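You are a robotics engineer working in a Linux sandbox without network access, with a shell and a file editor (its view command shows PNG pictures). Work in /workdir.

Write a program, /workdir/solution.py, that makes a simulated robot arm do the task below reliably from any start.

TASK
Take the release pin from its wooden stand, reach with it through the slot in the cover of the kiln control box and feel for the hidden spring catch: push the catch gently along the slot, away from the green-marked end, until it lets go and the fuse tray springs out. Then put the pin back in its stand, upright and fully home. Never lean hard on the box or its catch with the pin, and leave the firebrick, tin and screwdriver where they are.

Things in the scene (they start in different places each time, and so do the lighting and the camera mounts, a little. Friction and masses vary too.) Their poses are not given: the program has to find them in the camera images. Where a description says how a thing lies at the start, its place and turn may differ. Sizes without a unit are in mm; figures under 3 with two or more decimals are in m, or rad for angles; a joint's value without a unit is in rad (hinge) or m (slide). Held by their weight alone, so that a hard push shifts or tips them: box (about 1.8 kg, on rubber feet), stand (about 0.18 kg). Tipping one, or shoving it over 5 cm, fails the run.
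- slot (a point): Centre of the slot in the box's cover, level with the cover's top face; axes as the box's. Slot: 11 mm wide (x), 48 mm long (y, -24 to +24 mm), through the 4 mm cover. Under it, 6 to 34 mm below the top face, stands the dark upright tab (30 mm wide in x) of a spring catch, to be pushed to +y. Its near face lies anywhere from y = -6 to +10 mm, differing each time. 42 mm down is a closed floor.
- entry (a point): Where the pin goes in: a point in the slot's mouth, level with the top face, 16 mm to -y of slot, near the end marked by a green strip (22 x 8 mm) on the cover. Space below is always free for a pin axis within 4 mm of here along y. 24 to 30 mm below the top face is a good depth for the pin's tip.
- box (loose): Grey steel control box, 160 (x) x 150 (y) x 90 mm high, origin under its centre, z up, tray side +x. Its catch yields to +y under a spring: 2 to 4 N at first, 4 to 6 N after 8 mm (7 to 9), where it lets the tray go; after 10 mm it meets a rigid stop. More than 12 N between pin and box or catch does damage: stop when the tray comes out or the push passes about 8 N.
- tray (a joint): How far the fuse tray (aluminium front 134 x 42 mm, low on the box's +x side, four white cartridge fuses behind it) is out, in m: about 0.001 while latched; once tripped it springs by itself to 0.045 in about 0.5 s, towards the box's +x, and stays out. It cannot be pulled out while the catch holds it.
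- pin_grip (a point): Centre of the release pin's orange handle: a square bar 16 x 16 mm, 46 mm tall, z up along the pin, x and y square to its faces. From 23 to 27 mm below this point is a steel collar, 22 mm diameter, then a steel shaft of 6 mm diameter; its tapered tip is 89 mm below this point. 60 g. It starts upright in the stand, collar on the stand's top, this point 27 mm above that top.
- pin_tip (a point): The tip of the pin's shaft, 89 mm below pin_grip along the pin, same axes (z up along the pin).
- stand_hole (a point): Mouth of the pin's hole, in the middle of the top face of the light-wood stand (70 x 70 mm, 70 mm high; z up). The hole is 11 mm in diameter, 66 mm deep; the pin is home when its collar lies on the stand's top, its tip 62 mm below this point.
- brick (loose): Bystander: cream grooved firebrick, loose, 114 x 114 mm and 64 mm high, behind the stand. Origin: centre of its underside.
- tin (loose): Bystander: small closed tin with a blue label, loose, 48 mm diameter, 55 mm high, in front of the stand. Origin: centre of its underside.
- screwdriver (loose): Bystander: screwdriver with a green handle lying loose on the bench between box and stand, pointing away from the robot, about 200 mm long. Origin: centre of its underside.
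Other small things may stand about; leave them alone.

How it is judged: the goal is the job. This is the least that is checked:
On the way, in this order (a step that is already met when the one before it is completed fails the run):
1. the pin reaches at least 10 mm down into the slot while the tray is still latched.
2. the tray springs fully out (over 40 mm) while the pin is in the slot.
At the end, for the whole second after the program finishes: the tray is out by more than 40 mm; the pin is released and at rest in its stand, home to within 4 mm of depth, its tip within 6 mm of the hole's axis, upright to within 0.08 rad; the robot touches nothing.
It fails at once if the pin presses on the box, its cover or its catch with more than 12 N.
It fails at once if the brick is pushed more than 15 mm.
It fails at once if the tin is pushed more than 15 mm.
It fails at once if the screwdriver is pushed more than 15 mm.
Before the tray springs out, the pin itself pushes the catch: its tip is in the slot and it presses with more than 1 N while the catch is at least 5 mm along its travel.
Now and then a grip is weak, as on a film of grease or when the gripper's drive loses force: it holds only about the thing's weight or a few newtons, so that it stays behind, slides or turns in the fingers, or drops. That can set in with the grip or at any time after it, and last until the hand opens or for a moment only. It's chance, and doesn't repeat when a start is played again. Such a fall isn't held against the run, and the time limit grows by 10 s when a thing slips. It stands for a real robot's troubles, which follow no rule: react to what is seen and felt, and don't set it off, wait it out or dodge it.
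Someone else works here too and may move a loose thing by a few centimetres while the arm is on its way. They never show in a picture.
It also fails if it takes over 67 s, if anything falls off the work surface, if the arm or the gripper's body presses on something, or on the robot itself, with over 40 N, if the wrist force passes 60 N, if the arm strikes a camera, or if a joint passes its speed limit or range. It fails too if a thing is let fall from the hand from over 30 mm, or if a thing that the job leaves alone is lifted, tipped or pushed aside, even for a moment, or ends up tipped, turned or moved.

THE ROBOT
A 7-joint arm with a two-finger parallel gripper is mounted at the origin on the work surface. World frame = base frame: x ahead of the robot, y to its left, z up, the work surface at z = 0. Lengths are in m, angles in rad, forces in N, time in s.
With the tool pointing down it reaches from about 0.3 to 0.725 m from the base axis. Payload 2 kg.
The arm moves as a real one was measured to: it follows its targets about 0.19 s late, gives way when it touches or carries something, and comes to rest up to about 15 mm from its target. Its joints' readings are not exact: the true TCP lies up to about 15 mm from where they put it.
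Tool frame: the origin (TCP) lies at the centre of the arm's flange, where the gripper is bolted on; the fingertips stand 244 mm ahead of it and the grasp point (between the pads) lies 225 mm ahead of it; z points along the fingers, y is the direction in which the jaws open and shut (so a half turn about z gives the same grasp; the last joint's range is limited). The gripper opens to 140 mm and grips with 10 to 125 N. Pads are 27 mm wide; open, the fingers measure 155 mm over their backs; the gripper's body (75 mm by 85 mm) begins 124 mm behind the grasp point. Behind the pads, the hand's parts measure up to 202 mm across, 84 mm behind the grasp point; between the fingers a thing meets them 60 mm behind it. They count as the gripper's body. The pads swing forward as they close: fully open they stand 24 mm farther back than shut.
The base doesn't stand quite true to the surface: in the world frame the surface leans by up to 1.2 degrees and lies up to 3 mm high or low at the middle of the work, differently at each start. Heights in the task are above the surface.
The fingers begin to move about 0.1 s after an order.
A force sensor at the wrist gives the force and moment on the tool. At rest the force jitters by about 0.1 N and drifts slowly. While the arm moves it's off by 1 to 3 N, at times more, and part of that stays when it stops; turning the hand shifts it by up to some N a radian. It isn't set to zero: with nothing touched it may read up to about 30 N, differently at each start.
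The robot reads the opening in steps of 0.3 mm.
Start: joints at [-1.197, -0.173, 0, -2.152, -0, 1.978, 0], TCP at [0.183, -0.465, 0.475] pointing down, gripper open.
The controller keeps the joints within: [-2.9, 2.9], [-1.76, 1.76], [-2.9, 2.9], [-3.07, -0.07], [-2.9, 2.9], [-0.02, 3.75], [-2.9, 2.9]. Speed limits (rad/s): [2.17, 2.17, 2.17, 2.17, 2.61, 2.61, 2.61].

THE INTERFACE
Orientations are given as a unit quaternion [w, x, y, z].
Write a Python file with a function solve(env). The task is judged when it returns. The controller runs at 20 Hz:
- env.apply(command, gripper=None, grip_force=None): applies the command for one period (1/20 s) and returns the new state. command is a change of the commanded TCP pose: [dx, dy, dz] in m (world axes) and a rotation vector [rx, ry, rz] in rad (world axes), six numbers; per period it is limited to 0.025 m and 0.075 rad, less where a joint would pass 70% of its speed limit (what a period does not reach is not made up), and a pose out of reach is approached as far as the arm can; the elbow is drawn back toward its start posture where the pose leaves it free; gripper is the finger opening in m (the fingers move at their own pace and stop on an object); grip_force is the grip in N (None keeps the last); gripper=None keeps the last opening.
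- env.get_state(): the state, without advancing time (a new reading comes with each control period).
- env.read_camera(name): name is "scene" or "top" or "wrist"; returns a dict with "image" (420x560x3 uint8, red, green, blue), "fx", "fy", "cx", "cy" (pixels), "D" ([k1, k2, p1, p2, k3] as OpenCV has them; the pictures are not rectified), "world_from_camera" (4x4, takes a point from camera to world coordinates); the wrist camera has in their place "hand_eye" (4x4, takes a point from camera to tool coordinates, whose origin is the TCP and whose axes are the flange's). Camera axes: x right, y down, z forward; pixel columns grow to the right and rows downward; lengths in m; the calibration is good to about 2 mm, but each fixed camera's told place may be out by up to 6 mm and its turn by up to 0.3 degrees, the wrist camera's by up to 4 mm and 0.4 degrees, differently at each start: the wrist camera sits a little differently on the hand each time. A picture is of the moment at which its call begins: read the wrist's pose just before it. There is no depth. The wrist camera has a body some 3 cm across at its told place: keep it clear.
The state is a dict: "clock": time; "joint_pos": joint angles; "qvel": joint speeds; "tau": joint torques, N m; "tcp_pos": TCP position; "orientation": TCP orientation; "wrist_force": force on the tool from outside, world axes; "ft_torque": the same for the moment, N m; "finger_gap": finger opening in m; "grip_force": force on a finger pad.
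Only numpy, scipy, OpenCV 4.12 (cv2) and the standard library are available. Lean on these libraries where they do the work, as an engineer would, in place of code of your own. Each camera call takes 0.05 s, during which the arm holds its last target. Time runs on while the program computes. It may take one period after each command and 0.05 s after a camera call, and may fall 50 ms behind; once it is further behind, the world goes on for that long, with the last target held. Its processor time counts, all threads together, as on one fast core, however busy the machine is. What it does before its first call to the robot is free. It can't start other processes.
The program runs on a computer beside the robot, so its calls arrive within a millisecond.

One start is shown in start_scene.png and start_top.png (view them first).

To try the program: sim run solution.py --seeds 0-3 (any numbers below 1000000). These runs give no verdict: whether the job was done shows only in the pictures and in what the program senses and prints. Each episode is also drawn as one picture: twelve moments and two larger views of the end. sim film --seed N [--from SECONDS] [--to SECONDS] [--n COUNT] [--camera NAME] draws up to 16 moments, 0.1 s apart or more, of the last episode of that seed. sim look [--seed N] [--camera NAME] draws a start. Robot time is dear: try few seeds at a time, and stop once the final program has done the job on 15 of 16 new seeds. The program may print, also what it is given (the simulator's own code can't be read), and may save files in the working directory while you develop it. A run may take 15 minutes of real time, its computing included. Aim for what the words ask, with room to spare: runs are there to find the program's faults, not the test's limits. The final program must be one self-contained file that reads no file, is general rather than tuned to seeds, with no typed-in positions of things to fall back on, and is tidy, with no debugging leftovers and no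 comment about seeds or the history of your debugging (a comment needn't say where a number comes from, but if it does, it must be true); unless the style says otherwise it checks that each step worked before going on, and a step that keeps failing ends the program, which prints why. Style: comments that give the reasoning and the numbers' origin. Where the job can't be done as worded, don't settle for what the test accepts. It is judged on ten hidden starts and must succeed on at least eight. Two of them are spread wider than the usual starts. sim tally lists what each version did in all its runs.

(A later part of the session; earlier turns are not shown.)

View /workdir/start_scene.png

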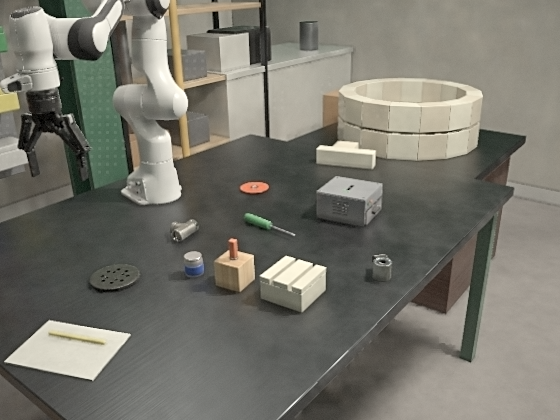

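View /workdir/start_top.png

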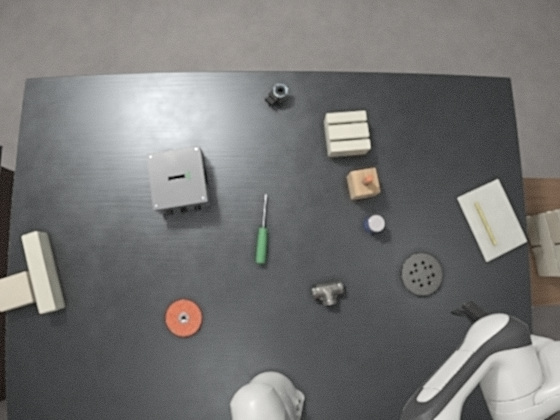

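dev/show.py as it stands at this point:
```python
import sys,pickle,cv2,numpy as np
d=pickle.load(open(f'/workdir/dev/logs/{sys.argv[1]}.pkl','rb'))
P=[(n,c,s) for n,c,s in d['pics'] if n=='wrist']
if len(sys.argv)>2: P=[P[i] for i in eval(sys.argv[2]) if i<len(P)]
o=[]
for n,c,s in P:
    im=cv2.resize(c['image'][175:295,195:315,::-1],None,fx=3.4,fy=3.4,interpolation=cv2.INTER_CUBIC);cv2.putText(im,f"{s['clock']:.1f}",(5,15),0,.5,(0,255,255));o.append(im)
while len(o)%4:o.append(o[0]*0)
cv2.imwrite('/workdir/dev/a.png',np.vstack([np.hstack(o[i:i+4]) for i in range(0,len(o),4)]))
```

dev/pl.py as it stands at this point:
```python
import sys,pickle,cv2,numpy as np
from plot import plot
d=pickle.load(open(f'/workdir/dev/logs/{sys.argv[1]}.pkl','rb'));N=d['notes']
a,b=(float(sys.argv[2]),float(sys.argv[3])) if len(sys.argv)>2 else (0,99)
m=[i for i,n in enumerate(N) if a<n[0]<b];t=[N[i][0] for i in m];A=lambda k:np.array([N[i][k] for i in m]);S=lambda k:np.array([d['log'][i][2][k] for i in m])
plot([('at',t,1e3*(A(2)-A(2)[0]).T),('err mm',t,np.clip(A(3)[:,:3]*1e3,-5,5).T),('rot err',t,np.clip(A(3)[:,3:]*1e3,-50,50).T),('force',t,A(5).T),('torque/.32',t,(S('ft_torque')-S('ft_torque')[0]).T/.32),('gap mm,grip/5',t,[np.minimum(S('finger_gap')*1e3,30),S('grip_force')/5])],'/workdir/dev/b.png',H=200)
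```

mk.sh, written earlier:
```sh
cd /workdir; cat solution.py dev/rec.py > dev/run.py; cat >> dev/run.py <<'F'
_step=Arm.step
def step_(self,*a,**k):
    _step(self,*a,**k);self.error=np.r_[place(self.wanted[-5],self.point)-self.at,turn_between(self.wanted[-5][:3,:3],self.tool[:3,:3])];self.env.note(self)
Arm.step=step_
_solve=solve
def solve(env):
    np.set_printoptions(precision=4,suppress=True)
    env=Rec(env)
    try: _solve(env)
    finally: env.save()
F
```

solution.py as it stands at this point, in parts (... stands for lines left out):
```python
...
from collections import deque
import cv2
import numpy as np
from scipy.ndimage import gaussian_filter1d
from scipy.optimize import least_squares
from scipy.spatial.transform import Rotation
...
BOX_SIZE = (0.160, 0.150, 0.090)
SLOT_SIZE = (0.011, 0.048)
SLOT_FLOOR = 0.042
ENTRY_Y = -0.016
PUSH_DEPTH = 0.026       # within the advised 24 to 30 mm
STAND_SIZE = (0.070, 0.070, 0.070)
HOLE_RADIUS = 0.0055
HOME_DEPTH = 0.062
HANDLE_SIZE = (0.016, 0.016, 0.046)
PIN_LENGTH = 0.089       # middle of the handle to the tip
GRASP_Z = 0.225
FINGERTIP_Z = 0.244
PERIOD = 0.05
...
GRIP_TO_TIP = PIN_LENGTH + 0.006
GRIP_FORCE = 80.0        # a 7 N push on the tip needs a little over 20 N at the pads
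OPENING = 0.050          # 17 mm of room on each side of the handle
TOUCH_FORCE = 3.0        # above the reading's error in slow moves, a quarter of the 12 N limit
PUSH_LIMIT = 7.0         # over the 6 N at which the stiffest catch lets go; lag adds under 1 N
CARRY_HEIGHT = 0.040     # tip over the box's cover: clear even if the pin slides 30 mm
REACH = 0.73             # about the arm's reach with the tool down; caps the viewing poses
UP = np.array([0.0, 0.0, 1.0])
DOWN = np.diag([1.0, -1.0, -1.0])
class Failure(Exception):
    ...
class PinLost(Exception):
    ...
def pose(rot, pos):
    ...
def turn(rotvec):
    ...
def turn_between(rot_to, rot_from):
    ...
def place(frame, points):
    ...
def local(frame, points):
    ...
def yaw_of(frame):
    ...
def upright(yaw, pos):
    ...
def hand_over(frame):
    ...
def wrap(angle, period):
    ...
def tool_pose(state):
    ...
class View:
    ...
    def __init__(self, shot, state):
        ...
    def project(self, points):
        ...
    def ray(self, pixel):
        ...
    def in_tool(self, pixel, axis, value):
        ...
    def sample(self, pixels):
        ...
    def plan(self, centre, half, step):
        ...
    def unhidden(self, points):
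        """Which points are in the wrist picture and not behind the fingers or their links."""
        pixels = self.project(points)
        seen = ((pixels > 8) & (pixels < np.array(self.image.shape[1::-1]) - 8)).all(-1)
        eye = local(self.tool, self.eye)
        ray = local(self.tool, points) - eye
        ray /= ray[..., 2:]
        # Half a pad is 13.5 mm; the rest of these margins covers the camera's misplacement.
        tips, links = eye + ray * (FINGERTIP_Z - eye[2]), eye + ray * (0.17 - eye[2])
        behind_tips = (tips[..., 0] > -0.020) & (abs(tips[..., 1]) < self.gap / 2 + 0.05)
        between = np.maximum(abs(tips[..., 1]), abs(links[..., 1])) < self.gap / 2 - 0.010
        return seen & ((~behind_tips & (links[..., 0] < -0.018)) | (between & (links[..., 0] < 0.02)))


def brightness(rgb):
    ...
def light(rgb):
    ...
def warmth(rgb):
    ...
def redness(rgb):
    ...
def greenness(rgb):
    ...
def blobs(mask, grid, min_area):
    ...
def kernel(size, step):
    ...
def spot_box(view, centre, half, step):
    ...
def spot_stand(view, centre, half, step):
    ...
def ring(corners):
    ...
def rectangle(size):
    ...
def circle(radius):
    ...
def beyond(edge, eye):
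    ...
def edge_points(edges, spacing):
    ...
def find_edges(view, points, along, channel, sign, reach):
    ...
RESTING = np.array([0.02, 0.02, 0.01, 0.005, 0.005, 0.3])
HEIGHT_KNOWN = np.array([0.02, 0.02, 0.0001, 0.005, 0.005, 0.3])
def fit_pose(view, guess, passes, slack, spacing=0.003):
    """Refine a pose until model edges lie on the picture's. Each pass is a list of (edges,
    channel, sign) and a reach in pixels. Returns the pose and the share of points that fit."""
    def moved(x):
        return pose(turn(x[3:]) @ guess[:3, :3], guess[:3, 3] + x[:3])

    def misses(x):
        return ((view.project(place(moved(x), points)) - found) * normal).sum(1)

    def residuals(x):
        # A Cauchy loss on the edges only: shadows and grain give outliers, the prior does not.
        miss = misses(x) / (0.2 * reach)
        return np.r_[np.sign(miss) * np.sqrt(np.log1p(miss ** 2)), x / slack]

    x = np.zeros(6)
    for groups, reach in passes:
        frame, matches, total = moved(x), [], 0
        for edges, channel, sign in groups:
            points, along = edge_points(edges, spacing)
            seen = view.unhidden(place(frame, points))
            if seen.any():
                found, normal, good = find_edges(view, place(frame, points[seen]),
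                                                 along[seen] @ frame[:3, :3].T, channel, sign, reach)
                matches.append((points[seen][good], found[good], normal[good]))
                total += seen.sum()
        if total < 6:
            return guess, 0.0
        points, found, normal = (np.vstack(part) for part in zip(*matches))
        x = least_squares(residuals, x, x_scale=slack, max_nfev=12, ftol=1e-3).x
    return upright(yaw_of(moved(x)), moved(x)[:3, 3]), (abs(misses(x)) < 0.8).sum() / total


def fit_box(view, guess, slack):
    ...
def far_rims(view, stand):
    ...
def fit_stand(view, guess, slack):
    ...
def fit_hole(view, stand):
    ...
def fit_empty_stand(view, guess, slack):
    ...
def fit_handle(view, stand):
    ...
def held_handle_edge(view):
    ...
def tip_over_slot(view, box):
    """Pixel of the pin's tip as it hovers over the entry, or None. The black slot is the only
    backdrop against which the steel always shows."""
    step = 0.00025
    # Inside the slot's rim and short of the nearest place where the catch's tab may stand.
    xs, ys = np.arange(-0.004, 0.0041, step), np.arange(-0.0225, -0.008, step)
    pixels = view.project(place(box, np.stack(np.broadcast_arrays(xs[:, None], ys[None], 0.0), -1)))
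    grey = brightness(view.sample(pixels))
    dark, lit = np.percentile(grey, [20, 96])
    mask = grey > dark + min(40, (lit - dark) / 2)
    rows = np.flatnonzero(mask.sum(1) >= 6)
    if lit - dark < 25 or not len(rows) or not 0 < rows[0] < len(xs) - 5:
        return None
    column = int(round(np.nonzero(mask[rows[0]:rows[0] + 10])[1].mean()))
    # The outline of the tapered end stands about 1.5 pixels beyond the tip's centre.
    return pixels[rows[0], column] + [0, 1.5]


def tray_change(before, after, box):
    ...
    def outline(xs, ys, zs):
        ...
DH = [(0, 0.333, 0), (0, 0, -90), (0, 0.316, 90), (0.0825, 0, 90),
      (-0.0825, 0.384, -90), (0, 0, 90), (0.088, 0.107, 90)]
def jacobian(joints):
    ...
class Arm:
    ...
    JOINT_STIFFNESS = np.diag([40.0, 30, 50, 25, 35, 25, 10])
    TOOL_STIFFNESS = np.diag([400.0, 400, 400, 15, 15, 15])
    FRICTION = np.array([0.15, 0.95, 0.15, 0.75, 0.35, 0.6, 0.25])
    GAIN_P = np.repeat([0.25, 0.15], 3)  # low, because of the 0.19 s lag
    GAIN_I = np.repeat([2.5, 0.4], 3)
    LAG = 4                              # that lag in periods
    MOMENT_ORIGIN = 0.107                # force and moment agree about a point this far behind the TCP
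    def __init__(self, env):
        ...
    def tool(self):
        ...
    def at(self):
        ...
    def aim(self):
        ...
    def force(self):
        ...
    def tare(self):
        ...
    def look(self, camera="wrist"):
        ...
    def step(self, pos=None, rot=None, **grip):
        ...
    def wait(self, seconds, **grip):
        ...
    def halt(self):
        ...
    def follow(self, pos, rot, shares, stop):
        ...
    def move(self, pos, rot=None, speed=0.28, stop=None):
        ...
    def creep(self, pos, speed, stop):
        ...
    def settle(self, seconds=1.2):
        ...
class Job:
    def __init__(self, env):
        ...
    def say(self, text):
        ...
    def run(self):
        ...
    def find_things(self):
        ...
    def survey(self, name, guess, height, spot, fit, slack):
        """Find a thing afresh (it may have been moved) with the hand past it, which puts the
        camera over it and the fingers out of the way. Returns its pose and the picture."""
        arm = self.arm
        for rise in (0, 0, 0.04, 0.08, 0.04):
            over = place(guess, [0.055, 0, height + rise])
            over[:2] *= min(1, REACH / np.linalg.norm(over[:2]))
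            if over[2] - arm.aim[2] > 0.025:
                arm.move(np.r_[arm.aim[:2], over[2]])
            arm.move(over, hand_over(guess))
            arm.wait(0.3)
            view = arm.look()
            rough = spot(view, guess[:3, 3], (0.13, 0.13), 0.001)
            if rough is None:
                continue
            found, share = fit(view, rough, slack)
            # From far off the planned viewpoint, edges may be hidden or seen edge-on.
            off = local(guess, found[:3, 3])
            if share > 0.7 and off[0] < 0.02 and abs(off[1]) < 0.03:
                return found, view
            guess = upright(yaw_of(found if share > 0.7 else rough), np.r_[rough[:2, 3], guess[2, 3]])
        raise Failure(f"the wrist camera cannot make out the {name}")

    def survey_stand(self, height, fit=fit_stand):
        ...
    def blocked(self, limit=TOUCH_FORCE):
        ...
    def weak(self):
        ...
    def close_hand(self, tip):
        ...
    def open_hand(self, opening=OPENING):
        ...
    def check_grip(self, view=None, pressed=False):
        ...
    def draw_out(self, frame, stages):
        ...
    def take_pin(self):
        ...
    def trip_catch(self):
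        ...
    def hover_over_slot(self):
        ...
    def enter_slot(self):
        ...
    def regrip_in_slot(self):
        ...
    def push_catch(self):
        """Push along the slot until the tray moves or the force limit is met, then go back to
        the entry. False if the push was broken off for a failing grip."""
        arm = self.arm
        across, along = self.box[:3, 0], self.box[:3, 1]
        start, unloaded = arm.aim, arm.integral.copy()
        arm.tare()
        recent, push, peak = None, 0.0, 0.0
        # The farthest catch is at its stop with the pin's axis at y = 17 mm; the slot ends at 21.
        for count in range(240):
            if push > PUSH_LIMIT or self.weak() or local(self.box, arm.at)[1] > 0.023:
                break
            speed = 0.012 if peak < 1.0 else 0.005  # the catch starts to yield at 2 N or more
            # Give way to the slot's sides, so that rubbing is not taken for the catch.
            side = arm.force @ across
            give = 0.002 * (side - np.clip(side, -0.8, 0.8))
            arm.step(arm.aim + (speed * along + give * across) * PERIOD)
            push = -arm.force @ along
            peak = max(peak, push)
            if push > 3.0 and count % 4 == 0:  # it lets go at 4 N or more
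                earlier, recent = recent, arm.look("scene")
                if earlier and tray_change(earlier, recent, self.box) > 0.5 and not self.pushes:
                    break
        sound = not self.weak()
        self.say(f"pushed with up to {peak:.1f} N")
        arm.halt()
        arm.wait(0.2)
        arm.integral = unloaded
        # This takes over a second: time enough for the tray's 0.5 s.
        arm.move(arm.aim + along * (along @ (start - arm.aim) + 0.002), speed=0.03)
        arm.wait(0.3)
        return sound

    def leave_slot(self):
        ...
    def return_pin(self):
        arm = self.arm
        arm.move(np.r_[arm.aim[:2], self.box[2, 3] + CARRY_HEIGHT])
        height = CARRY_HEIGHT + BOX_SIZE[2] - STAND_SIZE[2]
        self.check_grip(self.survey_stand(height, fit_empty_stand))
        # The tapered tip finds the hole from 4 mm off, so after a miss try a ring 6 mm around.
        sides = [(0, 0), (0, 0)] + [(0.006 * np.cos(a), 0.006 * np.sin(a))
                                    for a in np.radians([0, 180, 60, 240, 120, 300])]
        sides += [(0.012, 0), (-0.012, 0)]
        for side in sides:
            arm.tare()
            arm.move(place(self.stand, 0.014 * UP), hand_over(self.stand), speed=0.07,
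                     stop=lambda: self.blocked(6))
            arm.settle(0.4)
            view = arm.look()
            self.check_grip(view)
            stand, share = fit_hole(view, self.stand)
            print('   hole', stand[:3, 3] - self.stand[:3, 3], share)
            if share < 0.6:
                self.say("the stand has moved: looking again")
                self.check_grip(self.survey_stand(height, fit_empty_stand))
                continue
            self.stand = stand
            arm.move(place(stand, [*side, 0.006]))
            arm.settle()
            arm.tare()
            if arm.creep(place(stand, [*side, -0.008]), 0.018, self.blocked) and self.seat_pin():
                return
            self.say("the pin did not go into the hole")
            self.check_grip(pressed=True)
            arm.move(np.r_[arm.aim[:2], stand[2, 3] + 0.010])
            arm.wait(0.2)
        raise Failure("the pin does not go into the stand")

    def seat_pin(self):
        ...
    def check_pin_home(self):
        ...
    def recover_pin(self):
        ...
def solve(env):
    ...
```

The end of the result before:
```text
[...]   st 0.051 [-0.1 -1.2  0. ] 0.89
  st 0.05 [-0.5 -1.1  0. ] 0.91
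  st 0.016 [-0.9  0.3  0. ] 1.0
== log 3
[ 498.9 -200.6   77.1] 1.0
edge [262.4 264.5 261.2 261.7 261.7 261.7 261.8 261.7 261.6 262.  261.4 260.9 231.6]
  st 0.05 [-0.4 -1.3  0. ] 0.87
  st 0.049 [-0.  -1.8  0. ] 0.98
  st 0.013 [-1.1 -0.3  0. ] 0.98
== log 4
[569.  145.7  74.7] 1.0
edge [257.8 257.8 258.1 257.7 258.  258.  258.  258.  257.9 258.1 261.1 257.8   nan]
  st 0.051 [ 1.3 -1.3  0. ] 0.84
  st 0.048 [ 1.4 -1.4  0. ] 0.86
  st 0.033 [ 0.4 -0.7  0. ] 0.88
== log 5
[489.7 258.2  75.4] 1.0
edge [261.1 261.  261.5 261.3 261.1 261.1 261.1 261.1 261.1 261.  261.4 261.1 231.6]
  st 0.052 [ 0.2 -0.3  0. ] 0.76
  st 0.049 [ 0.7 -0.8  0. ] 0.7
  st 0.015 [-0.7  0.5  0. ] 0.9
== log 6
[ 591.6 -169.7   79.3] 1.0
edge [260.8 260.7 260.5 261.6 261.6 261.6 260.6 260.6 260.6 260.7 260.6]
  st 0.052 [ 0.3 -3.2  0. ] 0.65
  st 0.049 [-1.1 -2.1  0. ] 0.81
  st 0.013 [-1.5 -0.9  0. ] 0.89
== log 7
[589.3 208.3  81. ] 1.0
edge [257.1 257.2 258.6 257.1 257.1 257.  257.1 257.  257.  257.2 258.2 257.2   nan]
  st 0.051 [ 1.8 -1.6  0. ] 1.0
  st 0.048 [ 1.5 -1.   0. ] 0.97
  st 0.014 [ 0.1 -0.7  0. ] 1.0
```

```bash
cd /workdir; sed -i 's/share > 0.7 and off/share > 0.6 and off/; s/found if share > 0.7 else/found if share > 0.6 else/' solution.py; sh dev/mk.sh; sim run dev/run.py --seeds 2,3,6,8,9,10 2>&1 | grep -v drawn
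```

```text
seed 2: ran (34.55 s)
  peaks (forces smoothed over 0.04 s; joint_speed as a share of its limit): {'wrist_N': 3.96, 'joint_speed': 0.36}; upsets: ['box was moved 19 mm at 9.5 s']
  printed:
      5.7 s  pin taken
     10.5 s  the box has moved: looking again
       tip [256.883 215.616] [255.4825 215.4051] 1.0
     16.0 s  pin in the slot
     19.9 s  pushed with up to 3.7 N
     21.6 s  tray is out (change 2.40)
       tip [257.0542 215.9012] [256.883 215.616] 1.0
       hole [-0.0007  0.0015  0.    ] 0.8620689655172413
       seat -0.0009962665105227864
     33.2 s  done: the tray is out and the pin is back in its stand
    log 11
seed 3: ran (30.67 s, 0.07 s of it while the program computed)
  peaks (forces smoothed over 0.04 s; joint_speed as a share of its limit): {'wrist_N': 3.94, 'joint_speed': 0.45}; upsets: ['box was moved 25 mm at 1.5 s']
  printed:
      7.0 s  pin taken
       tip [255.083  216.6522] [255.2119 216.1897] 1.0
     13.7 s  pin in the slot
     17.2 s  pushed with up to 3.7 N
     18.6 s  tray is out (change 2.10)
       tip [255.2826 216.8719] [255.083  216.6522] 1.0
       hole [-0.0012  0.0021  0.    ] 1.0
       seat -0.001037063158618054
     29.2 s  done: the tray is out and the pin is back in its stand
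    log 8
seed 6: ran (30.75 s)
  peaks (forces smoothed over 0.04 s; joint_speed as a share of its limit): {'wrist_N': 4.02, 'joint_speed': 0.3}
  printed:
      6.2 s  pin taken
       tip [256.6315 212.9252] [254.5746 214.2039] 1.0
     12.8 s  pin in the slot
     16.4 s  pushed with up to 3.8 N
     17.8 s  tray is out (change 1.54)
       tip [256.3154 212.8823] [256.6315 212.9252] 1.0
       hole [-0.001   0.0015  0.    ] 0.9444444444444444
       seat -0.0007609394154225874
     29.4 s  done: the tray is out and the pin is back in its stand
    log 9
seed 8: ran (33.67 s, 0.07 s of it while the program computed)
  peaks (forces smoothed over 0.04 s; joint_speed as a share of its limit): {'wrist_N': 3.97, 'joint_speed': 0.34}; upsets: ['box was moved 16 mm at 9.8 s']
  printed:
      5.9 s  pin taken
     10.6 s  the box has moved: looking again
       tip [255.3109 214.3252] [256.0019 215.6161] 1.0
     16.2 s  pin in the slot
     19.4 s  pushed with up to 3.7 N
     20.6 s  tray is out (change 1.49)
       tip [255.0108 214.451 ] [255.3109 214.3252] 1.0
       hole [-0.0018  0.001  -0.    ] 0.9736842105263158
       seat -0.0007213176904529023
     32.2 s  done: the tray is out and the pin is back in its stand
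    log 10
seed 9: ran (35.35 s)
  peaks (forces smoothed over 0.04 s; joint_speed as a share of its limit): {'wrist_N': 4.26, 'joint_speed': 0.37}; upsets: ['box was moved 22 mm at 10.4 s']
  printed:
      7.3 s  pin taken
     11.3 s  the box has moved: looking again
       tip [257.8693 214.0284] [254.6069 213.8698] 0.9803921568627451
     17.4 s  pin in the slot
     21.6 s  pushed with up to 3.8 N
     23.2 s  tray is out (change 2.27)
       tip [257.9555 214.06  ] [257.8693 214.0284] 0.9805825242718447
       hole [-0.0018  0.0016  0.    ] 0.8823529411764706
       seat -0.0004284868007866094
     34.0 s  done: the tray is out and the pin is back in its stand
    log 12
seed 10: ran (30.3 s)
  peaks (forces smoothed over 0.04 s; joint_speed as a share of its limit): {'wrist_N': 3.98, 'joint_speed': 0.46}
  printed:
      6.5 s  pin taken
       tip [253.1374 214.349 ] [254.4621 214.8461] 1.0
     13.1 s  pin in the slot
     16.4 s  pushed with up to 3.6 N
     17.7 s  tray is out (change 1.57)
       tip [253.0265 214.4479] [253.1374 214.349 ] 1.0
       hole [-0.0012  0.0014  0.    ] 0.9722222222222222
       seat -0.000220702933895367
     28.9 s  done: the tray is out and the pin is back in its stand
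    log 13
6 run
```

```bash
cd /workdir; python3 - <<'E'
s=open('solution.py').read()
s=s.replace("if push > 3.0 and count % 4 == 0:  # it lets go at 4 N or more","if peak > 1.0 and count % 4 == 0:")
open('solution.py','w').write(s)
E
cat > dev/inj.sh <<'E'
# usage: inj.sh kind trigger delay seeds
sh /workdir/dev/mk.sh; cd /workdir; cp dev/run.py dev/inj_$1_$2.py; cat >> dev/inj_$1_$2.py <<F
KIND,TRIG,DELAY='$1','$2',$3
F
cat >> dev/inj_$1_$2.py <<'F'
_m=getattr(Job,TRIG)
def m_(self,*a,**k):
    e=self.arm.env
    if not hasattr(e,'t0'): e.t0=self.arm.state['clock']+DELAY;e.n=0;e.done=False
    return _m(self,*a,**k)
setattr(Job,TRIG,m_)
_ap=Rec.apply
def ap(s,c,**k):
    if hasattr(s,'t0') and not s.done and s.env.get_state()['clock']>=s.t0:
        if s.n==0: print('   INJECT',KIND,round(s.t0,1))
        s.n+=1
        if KIND=='weak':
            if (k.get('gripper') or 0)>.02: s.done=True
            else: k['grip_force']=10
        else:
            N={'slide':1,'drop':8}[KIND]
            if s.n<=N: k['gripper']=.0165 if KIND=='slide' else .03
            else: k['gripper']=0.;s.done=True
    return _ap(s,c,**k)
Rec.apply=ap
F
sim run dev/inj_$1_$2.py --seeds $4 | grep -v drawn
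E
sh dev/inj.sh weak push_catch 2.0 11; sh dev/inj.sh slide trip_catch 1.5 12; sh dev/inj.sh weak close_hand 0.8 13;  sh dev/inj.sh slide return_pin 1.5 14
```

```text
seed 11: ran (34.7 s)
  peaks (forces smoothed over 0.04 s; joint_speed as a share of its limit): {'wrist_N': 4.1, 'joint_speed': 0.32}
  printed:
      6.0 s  pin taken
       tip [256.6062 216.0962] [253.7071 216.2492] 1.0
     13.8 s  pin in the slot
       INJECT weak 15.9
     17.6 s  pushed with up to 3.7 N
     19.0 s  tray is out (change 2.29)
       tip [257.176  216.5418] [256.6062 216.0962] 1.0
       hole [-0.0015  0.0016  0.    ] 0.2
     24.6 s  the stand has moved: looking again
       hole [-0.0012  0.0011 -0.    ] 1.0
       seat 1.4005810241024541e-05
     33.4 s  done: the tray is out and the pin is back in its stand
    log 14
1 run
seed 12: ran (43.01 s, 0.06 s of it while the program computed)
  peaks (forces smoothed over 0.04 s; joint_speed as a share of its limit): {'wrist_N': 4.1, 'joint_speed': 0.41}
  printed:
      6.4 s  the grip has fallen to 9.7 N
      6.4 s  the grip is not sound: setting the pin down to grip it again
       seat -0.000649574351096277
     12.8 s  pin taken
       INJECT slide 14.3
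     17.9 s  the box has moved: looking again
       tip None [255.3235 216.7493] 1.0
     23.8 s  pin in the slot
     28.1 s  pushed with up to 3.8 N
     29.8 s  tray is out (change 2.05)
       tip None [255.3235 216.7493] 1.0
       hole [-0.0018  0.0014  0.    ] 0.9459459459459459
       seat -0.0011486098309774762
     41.6 s  done: the tray is out and the pin is back in its stand
    log 15
1 run
seed 13: ran (35.55 s)
  peaks (forces smoothed over 0.04 s; joint_speed as a share of its limit): {'wrist_N': 4.09, 'joint_speed': 0.42}; upsets: ['box was moved 32 mm at 1.5 s']
  printed:
       INJECT weak 6.7
      7.5 s  pin taken
       tip [257.995  213.1466] [255.5336 214.1889] 0.99
     15.9 s  pin in the slot
     20.2 s  pushed with up to 3.7 N
     21.9 s  tray is out (change 2.39)
       tip [257.6502 213.1802] [257.995  213.1466] 0.9902912621359223
       hole [-0.0013  0.0015  0.    ] 0.9047619047619048
       seat -0.0005270051483782512
     34.2 s  done: the tray is out and the pin is back in its stand
    log 16
1 run
seed 14: ran (54.55 s)
  peaks (forces smoothed over 0.04 s; joint_speed as a share of its limit): {'wrist_N': 3.96, 'joint_speed': 0.41}
  printed:
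      7.2 s  pin taken
       tip [255.1215 216.9027] [253.0289 216.5633] 1.0
     13.9 s  pin in the slot
     16.9 s  pushed with up to 3.7 N
     17.9 s  tray is out (change 1.12)
       tip [255.6583 217.1839] [255.1215 216.9027] 1.0
       INJECT slide 20.8
       hole [-0.0015  0.0009  0.    ] 0.2
     23.1 s  the stand has moved: looking again
       hole [-0.0015  0.0011  0.    ] 0.2
     26.3 s  the stand has moved: looking again
       hole [-0.0014  0.0011  0.    ] 0.2
     29.4 s  the stand has moved: looking again
       hole [-0.0015  0.0011  0.    ] 0.2
     32.6 s  the stand has moved: looking again
       hole [-0.0013  0.0012  0.    ] 0.2
     35.8 s  the stand has moved: looking again
       hole [-0.0014  0.0012  0.    ] 0.2
     38.9 s  the stand has moved: looking again
       hole [-0.0014  0.0011  0.    ] 0.2
     42.0 s  the stand has moved: looking again
       hole [-0.0012  0.0011  0.    ] 0.2
     45.2 s  the stand has moved: looking again
       hole [-0.0012  0.001   0.    ] 0.2
     48.4 s  the stand has moved: looking again
       hole [-0.0012  0.0013  0.    ] 0.2
     51.5 s  the stand has moved: looking again
     53.2 s  gave up: the pin does not go into the stand
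    log 17
1 run
```

```bash
cd /workdir/dev; python3 show.py 15 'range(11,27)'; python3 pl.py 15 10 32; python3 - <<'E'
import pickle
for l,a,b in ((14,15.8,16.6),(15,14.2,15),(15,5.2,6.6)):
    print([(round(s['clock'],2),k,round(s['grip_force'],1),round(s['finger_gap']*1e3,1)) for c,k,s in pickle.load(open(f'logs/{l}.pkl','rb'))['log'] if a<s['clock']<b])
E
```

View /workdir/dev/a.png

View /workdir/dev/b.png

```text
[(15.85, {}, 78.3, 13.3), (15.95, {'grip_force': 10}, 77.8, 13.3), (16.0, {'grip_force': 10}, 77.8, 13.3), (16.05, {'grip_force': 10}, 77.8, 13.3), (16.1, {'grip_force': 10}, 77.8, 13.3), (16.2, {'grip_force': 10}, 77.8, 13.3), (16.25, {'grip_force': 10}, 77.8, 13.3), (16.3, {'grip_force': 10}, 77.8, 13.3), (16.35, {'grip_force': 10}, 77.8, 13.3), (16.45, {'grip_force': 10}, 77.8, 13.3), (16.5, {'grip_force': 10}, 77.8, 13.3), (16.55, {'grip_force': 10}, 77.7, 13.3)]
[(14.25, {}, 78.6, 13.0), (14.3, {}, 78.6, 13.0), (14.35, {'gripper': 0.0165}, 78.6, 13.0), (14.4, {'gripper': 0.0}, 78.6, 13.0), (14.45, {}, 0.1, 16.4), (14.5, {}, 78.9, 13.0), (14.55, {}, 78.9, 13.0), (14.6, {}, 78.9, 13.0), (14.65, {}, 78.9, 13.0), (14.7, {}, 78.9, 13.0), (14.75, {}, 78.9, 13.0), (14.8, {}, 78.9, 13.0), (14.85, {}, 78.9, 13.0), (14.9, {}, 78.9, 13.0), (14.95, {}, 79.0, 13.0)]
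[(5.25, {}, 0.0, 49.9), (5.3, {}, 0.0, 49.9), (5.35, {}, 0.0, 49.9), (5.4, {}, 0.0, 49.9), (5.45, {}, 0.0, 49.9), (5.5, {}, 0.0, 49.9), (5.55, {}, 0.0, 49.9), (5.6, {}, 0.0, 49.9), (5.65, {}, 0.0, 49.9), (5.7, {}, 0.0, 49.9), (5.75, {}, 0.0, 49.9), (5.85, {'gripper': 0.0, 'grip_force': 80.0}, 0.0, 49.9), (5.9, {'gripper': 0.0, 'grip_force': 80.0}, 0.0, 49.9), (5.95, {'gripper': 0.0, 'grip_force': 80.0}, 0.0, 40.1), (6.0, {'gripper': 0.0, 'grip_force': 80.0}, 0.0, 27.8), (6.05, {'gripper': 0.0, 'grip_force': 80.0}, 15.9, 15.5), (6.1, {'gripper': 0.0, 'grip_force': 80.0}, 78.5, 13.0), (6.15, {'gripper': 0.0, 'grip_force': 80.0}, 78.6, 13.0), (6.2, {'gripper': 0.0, 'grip_force': 80.0}, 78.6, 13.0), (6.25, {'gripper': 0.0, 'grip_force': 80.0}, 78.0, 13.0), (6.3, {'gripper': 0.0, 'grip_force': 80.0}, 58.0, 13.9), (6.4, {}, 9.7, 15.5), (6.5, {}, 9.1, 15.8), (6.55, {}, 9.1, 15.8)]
```

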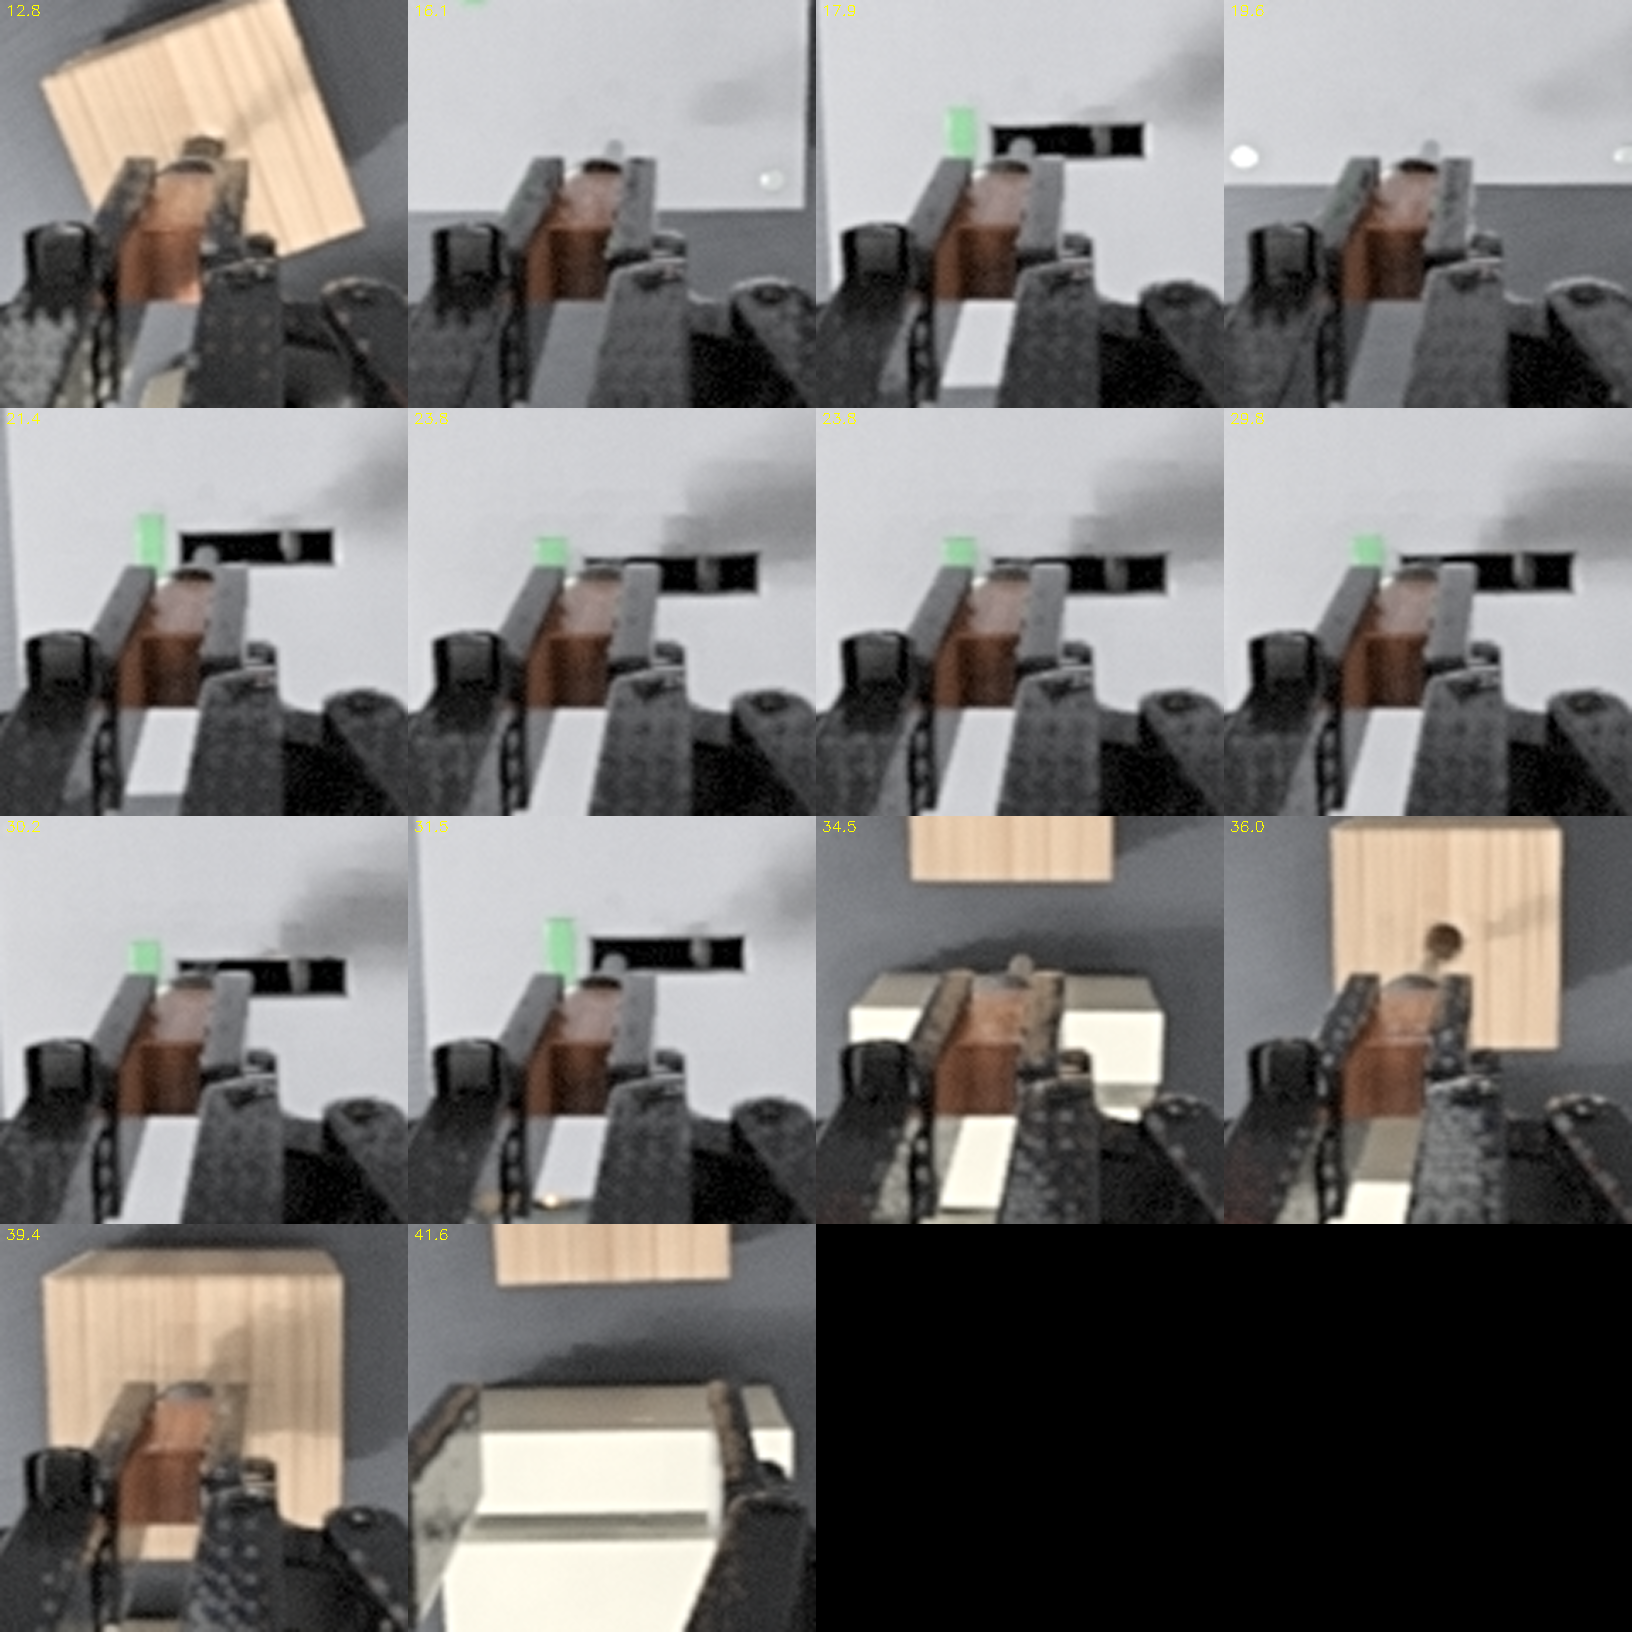

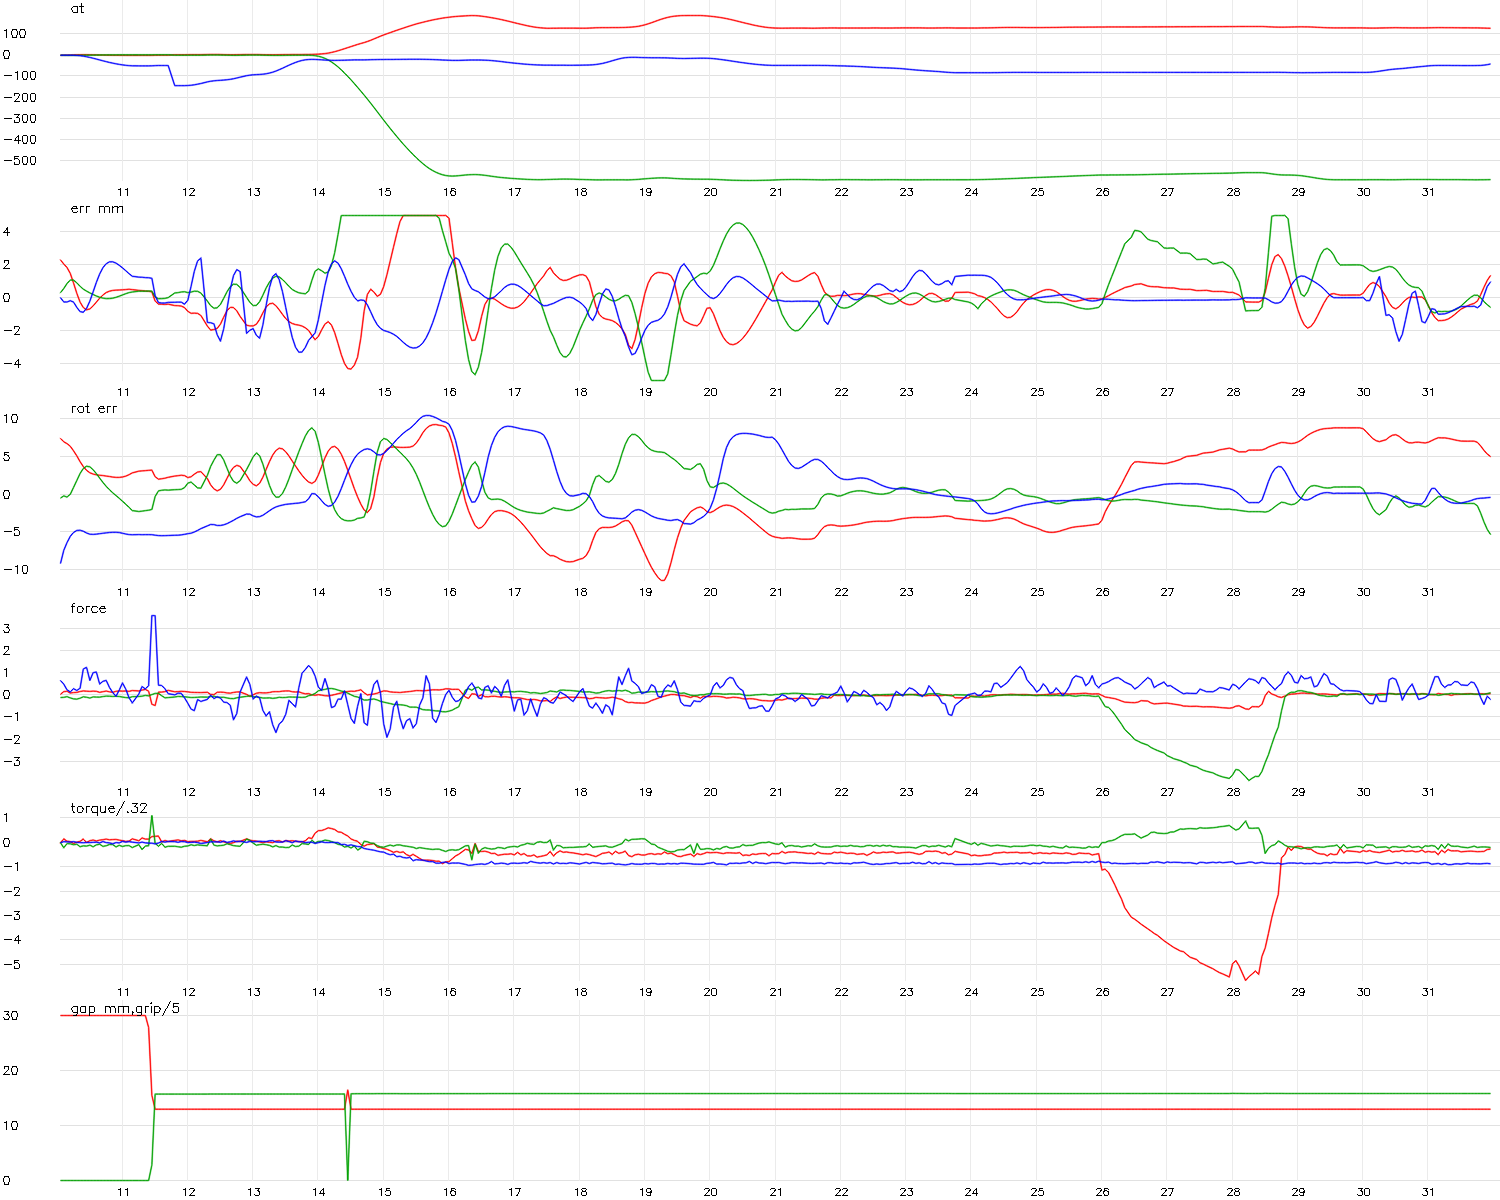

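```bash
cd /workdir; python3 - <<'E'
from solution import *
import pickle
np.set_printoptions(precision=1,suppress=True,linewidth=220)
W=[View(c,s) for n,c,s in pickle.load(open(f'dev/logs/15.pkl','rb'))['pics'] if n=='wrist']
o=[]
for i in (12,13,14,15,20):
    v=W[i]
    if i in(12,14): g=spot_box(v,place(v.tool,[-.05,0,.36]),(.13,.13),.001);print('spot',g[:3,3]*1e3)
    g,q=fit_box(v,g,RESTING);print(i,g[:3,3]*1e3,np.degrees(yaw_of(g)),q,v.eye*1e3)
    if i in(15,):
        xs, ys = np.arange(-0.006, 0.0061, .001), np.arange(-0.0245, -0.008, .001)
        print(brightness(v.sample(v.project(place(g, np.stack(np.broadcast_arrays(xs[:, None], ys[None], 0.0), -1))))).round())
    im=v.image[...,::-1].astype(np.uint8).copy()
    for p in v.project(place(g,edge_points(rectangle(BOX_SIZE)+rectangle(SLOT_SIZE),.008)[0])): im[int(p[1]+.5),int(p[0]+.5)]=(0,0,255)
    o.append(cv2.resize(im[50:290,150:390],None,fx=3,fy=3))
cv2.imwrite('dev/a.png',np.hstack(o[:2]))
E
```

View /workdir/dev/a.png

```text
spot [ 603.1 -290.7   91.2]
12 [ 602.9 -289.6  101.9] -11.689957110338314 1.0 [ 586.8 -251.2  431.6]
13 [ 602.9 -289.6  101.9] -11.689957110338314 0.0 [ 531.1 -271.4  409.1]
spot [ 603.  -290.1  100. ]
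14 [ 603.1 -290.   101. ] -11.80761917969338 1.0 [ 589.1 -268.9  440.5]
15 [ 602.5 -289.3   99.9] -11.430320898717852 1.0 [ 531.6 -271.7  408.3]
[[196. 186. 183. 186. 191. 192. 191. 189. 188. 186. 183. 186. 187. 187. 189. 189. 187.]
 [183. 148. 125. 123. 129. 131. 129. 127. 126. 120. 117. 115. 114. 118. 120. 117. 119.]
 [178. 120.  63.  46.  49.  50.  53.  52.  48.  43.  40.  37.  39.  33.  37.  35.  36.]
 [179. 114.  37.   3.   5.   5.   8.   9.   8.  14.   7.   6.   8.   1.   2.   0.   3.]
 [180. 116.  43.   7.   8.  13.  13.  13.  20.  17.  12.   6.   8.   6.  12.   2.   0.]
 [182. 114.  45.  12.   7.  13.  28.  44.  56.  62.  58.  41.  17.   9.   1.   0.  11.]
 [181. 112.  45.  10.   3.  23.  65. 101. 114. 115. 108.  86.  50.  21.  11.   0.   8.]
 [181. 116.  42.   6.  13.  52. 103. 131. 135. 132. 127. 111.  79.  35.  12.   0.   2.]
 [179. 113.  33.   2.  26.  78. 125. 143. 141. 134. 131. 122.  92.  45.  13.   2.   0.]
 [176. 109.  37.  14.  40.  92. 132. 145. 141. 136. 132. 121.  91.  47.  11.   1.   4.]
 [175. 113.  68.  61.  82. 117. 141. 146. 142. 138. 135. 123.  96.  64.  49.  47.  59.]
 [173. 129. 109. 113. 126. 138. 144. 143. 141. 140. 137. 131. 116. 105. 111. 118. 131.]
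 [154. 120. 107. 107. 112. 113. 114. 117. 122. 129. 135. 137. 136. 136. 140. 150. 159.]]
20 [ 602.8 -289.1  100.1] -11.302833454456726 1.0 [ 532.3 -269.2  407. ]
```

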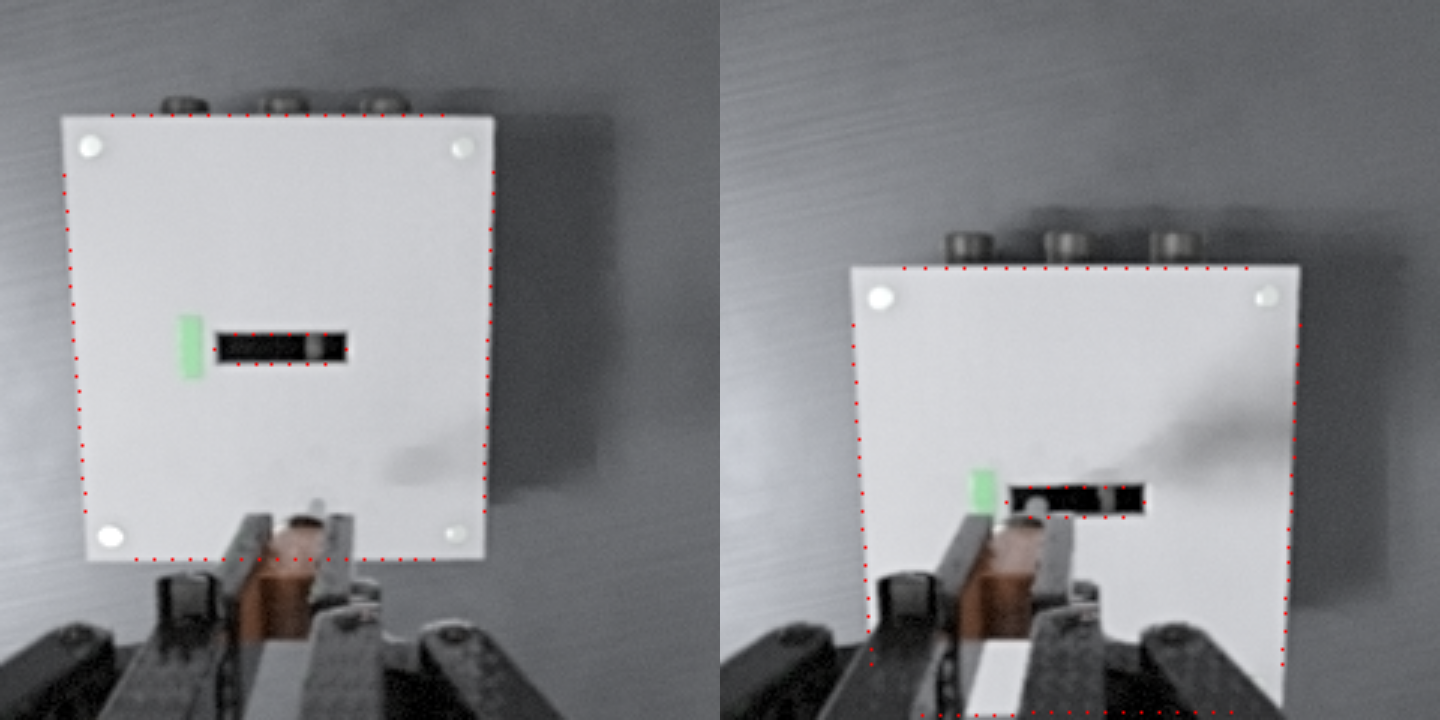

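```bash
cd /workdir; python3 - <<'E'
s=open('solution.py').read()
s=s.replace("tips[..., 0] > -0.020","tips[..., 0] > -0.017")
s=s.replace('''    x = np.zeros(6)
    for groups''','''    x, share = np.zeros(6), 0.0
    for groups''').replace('''        if total < 6:
            return guess, 0.0
        points, found, normal = (np.vstack(part) for part in zip(*matches))
        x = least_squares(residuals, x, x_scale=slack, max_nfev=12, ftol=1e-3).x
    return upright(yaw_of(moved(x)), moved(x)[:3, 3]), (abs(misses(x)) < 0.8).sum() / total''','''        if total >= 6:
            points, found, normal = (np.vstack(part) for part in zip(*matches))
            x = least_squares(residuals, x, x_scale=slack, max_nfev=12, ftol=1e-3).x
            share = (abs(misses(x)) < 0.8).sum() / total
    return upright(yaw_of(moved(x)), moved(x)[:3, 3]), share''')
s=s.replace("np.arange(-0.004, 0.0041, step), np.arange(-0.0225, -0.008, step)","np.arange(-0.0033, 0.004, step), np.arange(-0.022, -0.008, step)")
s=s.replace('''    dark, lit = np.percentile(grey, [20, 96])
    mask = grey > dark + min(40, (lit - dark) / 2)''','''    dark, lit = np.percentile(grey, [20, 94])
    mask = grey > dark + min(50, (lit - dark) / 2)''')
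s=s.replace("arm.move(place(self.stand, 0.014 * UP), hand_over","# A little past the hole, so that all of it shows beyond the tip.\n            arm.move(place(self.stand, [0.007, 0, 0.014]), hand_over")
open('solution.py','w').write(s)
s=open('dev/inj.sh').read()
s=s.replace("""            else: k['grip_force']=10
""","""            else: k['grip_force']=10;k['gripper']=.0165 if s.n==1 else 0.
""").replace("'slide':1,","'slide':2,").replace(".0165 if KIND","0.018 if KIND")
open('dev/inj.sh','w').write(s)
E
python3 dev/t6.py | sed 's/np.float64//g;s/array//g' | grep -e 'bx 0.01' -e ' st '; sh dev/inj.sh weak push_catch 2.0 14; sh dev/inj.sh slide trip_catch 1.5 12;  sh dev/inj.sh slide return_pin 1.5 11
```

```text
  st 0.052 [-0.7 -2.4  0. ] 0.83
  bx 0.011 [ 570.4 -140.2   93.1] 1.0 [253.6 214. ]
  bx 0.011 [ 570.5 -140.    93.1] 1.0 [253.7 214.1]
  st 0.047 [-0.  -2.1  0. ] 0.78
  st 0.013 [-1.  -1.3  0. ] 0.82
  st 0.051 [-0.2 -1.3  0. ] 0.88
  bx 0.011 [594.3 257.5  95.5] 0.65 None
  bx 0.01 [593.6 257.4  95.4] 0.66 None
  st 0.05 [-0.2 -1.2  0. ] 0.9
  st 0.016 [-0.9  0.3  0. ] 0.88
  st 0.05 [-0.3 -1.4  0. ] 0.95
  bx 0.011 [617.5 121.3  92.8] 1.0 [257.3 213.9]
  bx 0.011 [617.5 121.1  92.9] 1.0 [255.9 214.3]
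  st 0.049 [-0.  -1.8  0. ] 0.94
  st 0.013 [-0.8 -0.4  0. ] 0.92
  st 0.051 [ 1.3 -1.2  0. ] 0.82
  bx 0.011 [540.5 -78.6  91.8] 1.0 [256.2 214.5]
  bx 0.011 [540.5 -78.5  91.9] 1.0 [256.  214.3]
  st 0.048 [ 1.4 -1.4  0. ] 0.87
  st 0.033 [ 0.9 -0.8  0. ] 0.89
  st 0.052 [ 0.1 -0.3  0. ] 0.7
  bx 0.011 [ 507.3 -222.2   87.8] 1.0 [257.4 214.7]
  bx 0.011 [ 507.5 -222.1   87.7] 1.0 [257.7 214.7]
  st 0.049 [ 1.5 -1.   0. ] 0.7
  st 0.015 [-0.6  0.4  0. ] 0.66
  st 0.052 [ 0.2 -3.   0. ] 0.64
  bx 0.01 [558.3 276.7  99.3] 1.0 [257.1 212.7]
  bx 0.01 [558.  277.   99.6] 1.0 [253.3 213.3]
  st 0.049 [-0.4 -2.2  0. ] 0.89
  st 0.013 [-1.3 -1.   0. ] 0.8
  st 0.051 [ 1.8 -1.6  0. ] 1.0
  bx 0.011 [ 416.  -253.6   91.1] 1.0 [255.4 213.3]
  bx 0.011 [ 415.8 -253.6   91.2] 1.0 [255.6 213.3]
  st 0.048 [ 1.4 -1.   0. ] 0.96
  st 0.014 [ 0.2 -0.5  0. ] 0.94
seed 14: ran (37.4 s)
  peaks (forces smoothed over 0.04 s; joint_speed as a share of its limit): {'wrist_N': 4.12, 'joint_speed': 0.41}
  printed:
      7.2 s  pin taken
       tip [256.114  214.5186] [253.0405 216.5626] 1.0
     14.2 s  pin in the slot
       INJECT weak 16.2
     16.4 s  pushed with up to 3.0 N
     17.3 s  tray has not moved (change 0.00)
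     17.4 s  the grip has fallen to 9.7 N
     17.4 s  gripping the pin again in the slot
     23.4 s  pushed with up to 3.8 N
     24.4 s  tray is out (change 1.11)
       tip [256.7492 214.7911] [256.224  214.1644] 1.0
       hole [-0.0014  0.0007  0.    ] 0.7
       seat 0.0007434275149631048
     36.0 s  done: the tray is out and the pin is back in its stand
    log 18
1 run
seed 12: ran (16.4 s)
  peaks (forces smoothed over 0.04 s; joint_speed as a share of its limit): {'wrist_N': 2.77, 'joint_speed': 0.45}
  printed:
      7.5 s  pin taken
       INJECT slide 8.9
     10.8 s  pin lost: it has left the fingers
     15.1 s  gave up: pin dropped
    log 19
1 run
seed 11: ran (27.7 s)
  peaks (forces smoothed over 0.04 s; joint_speed as a share of its limit): {'wrist_N': 4.05, 'joint_speed': 0.32}
  printed:
      6.0 s  pin taken
       tip [256.8888 215.7973] [253.7071 216.2492] 1.0
     13.8 s  pin in the slot
     17.6 s  pushed with up to 3.7 N
     19.0 s  tray is out (change 2.30)
       tip [257.3325 216.6147] [256.8888 215.7973] 1.0
       INJECT slide 22.1
     23.2 s  pin lost: it has left the fingers
     26.4 s  gave up: pin dropped
    log 20
1 run
```

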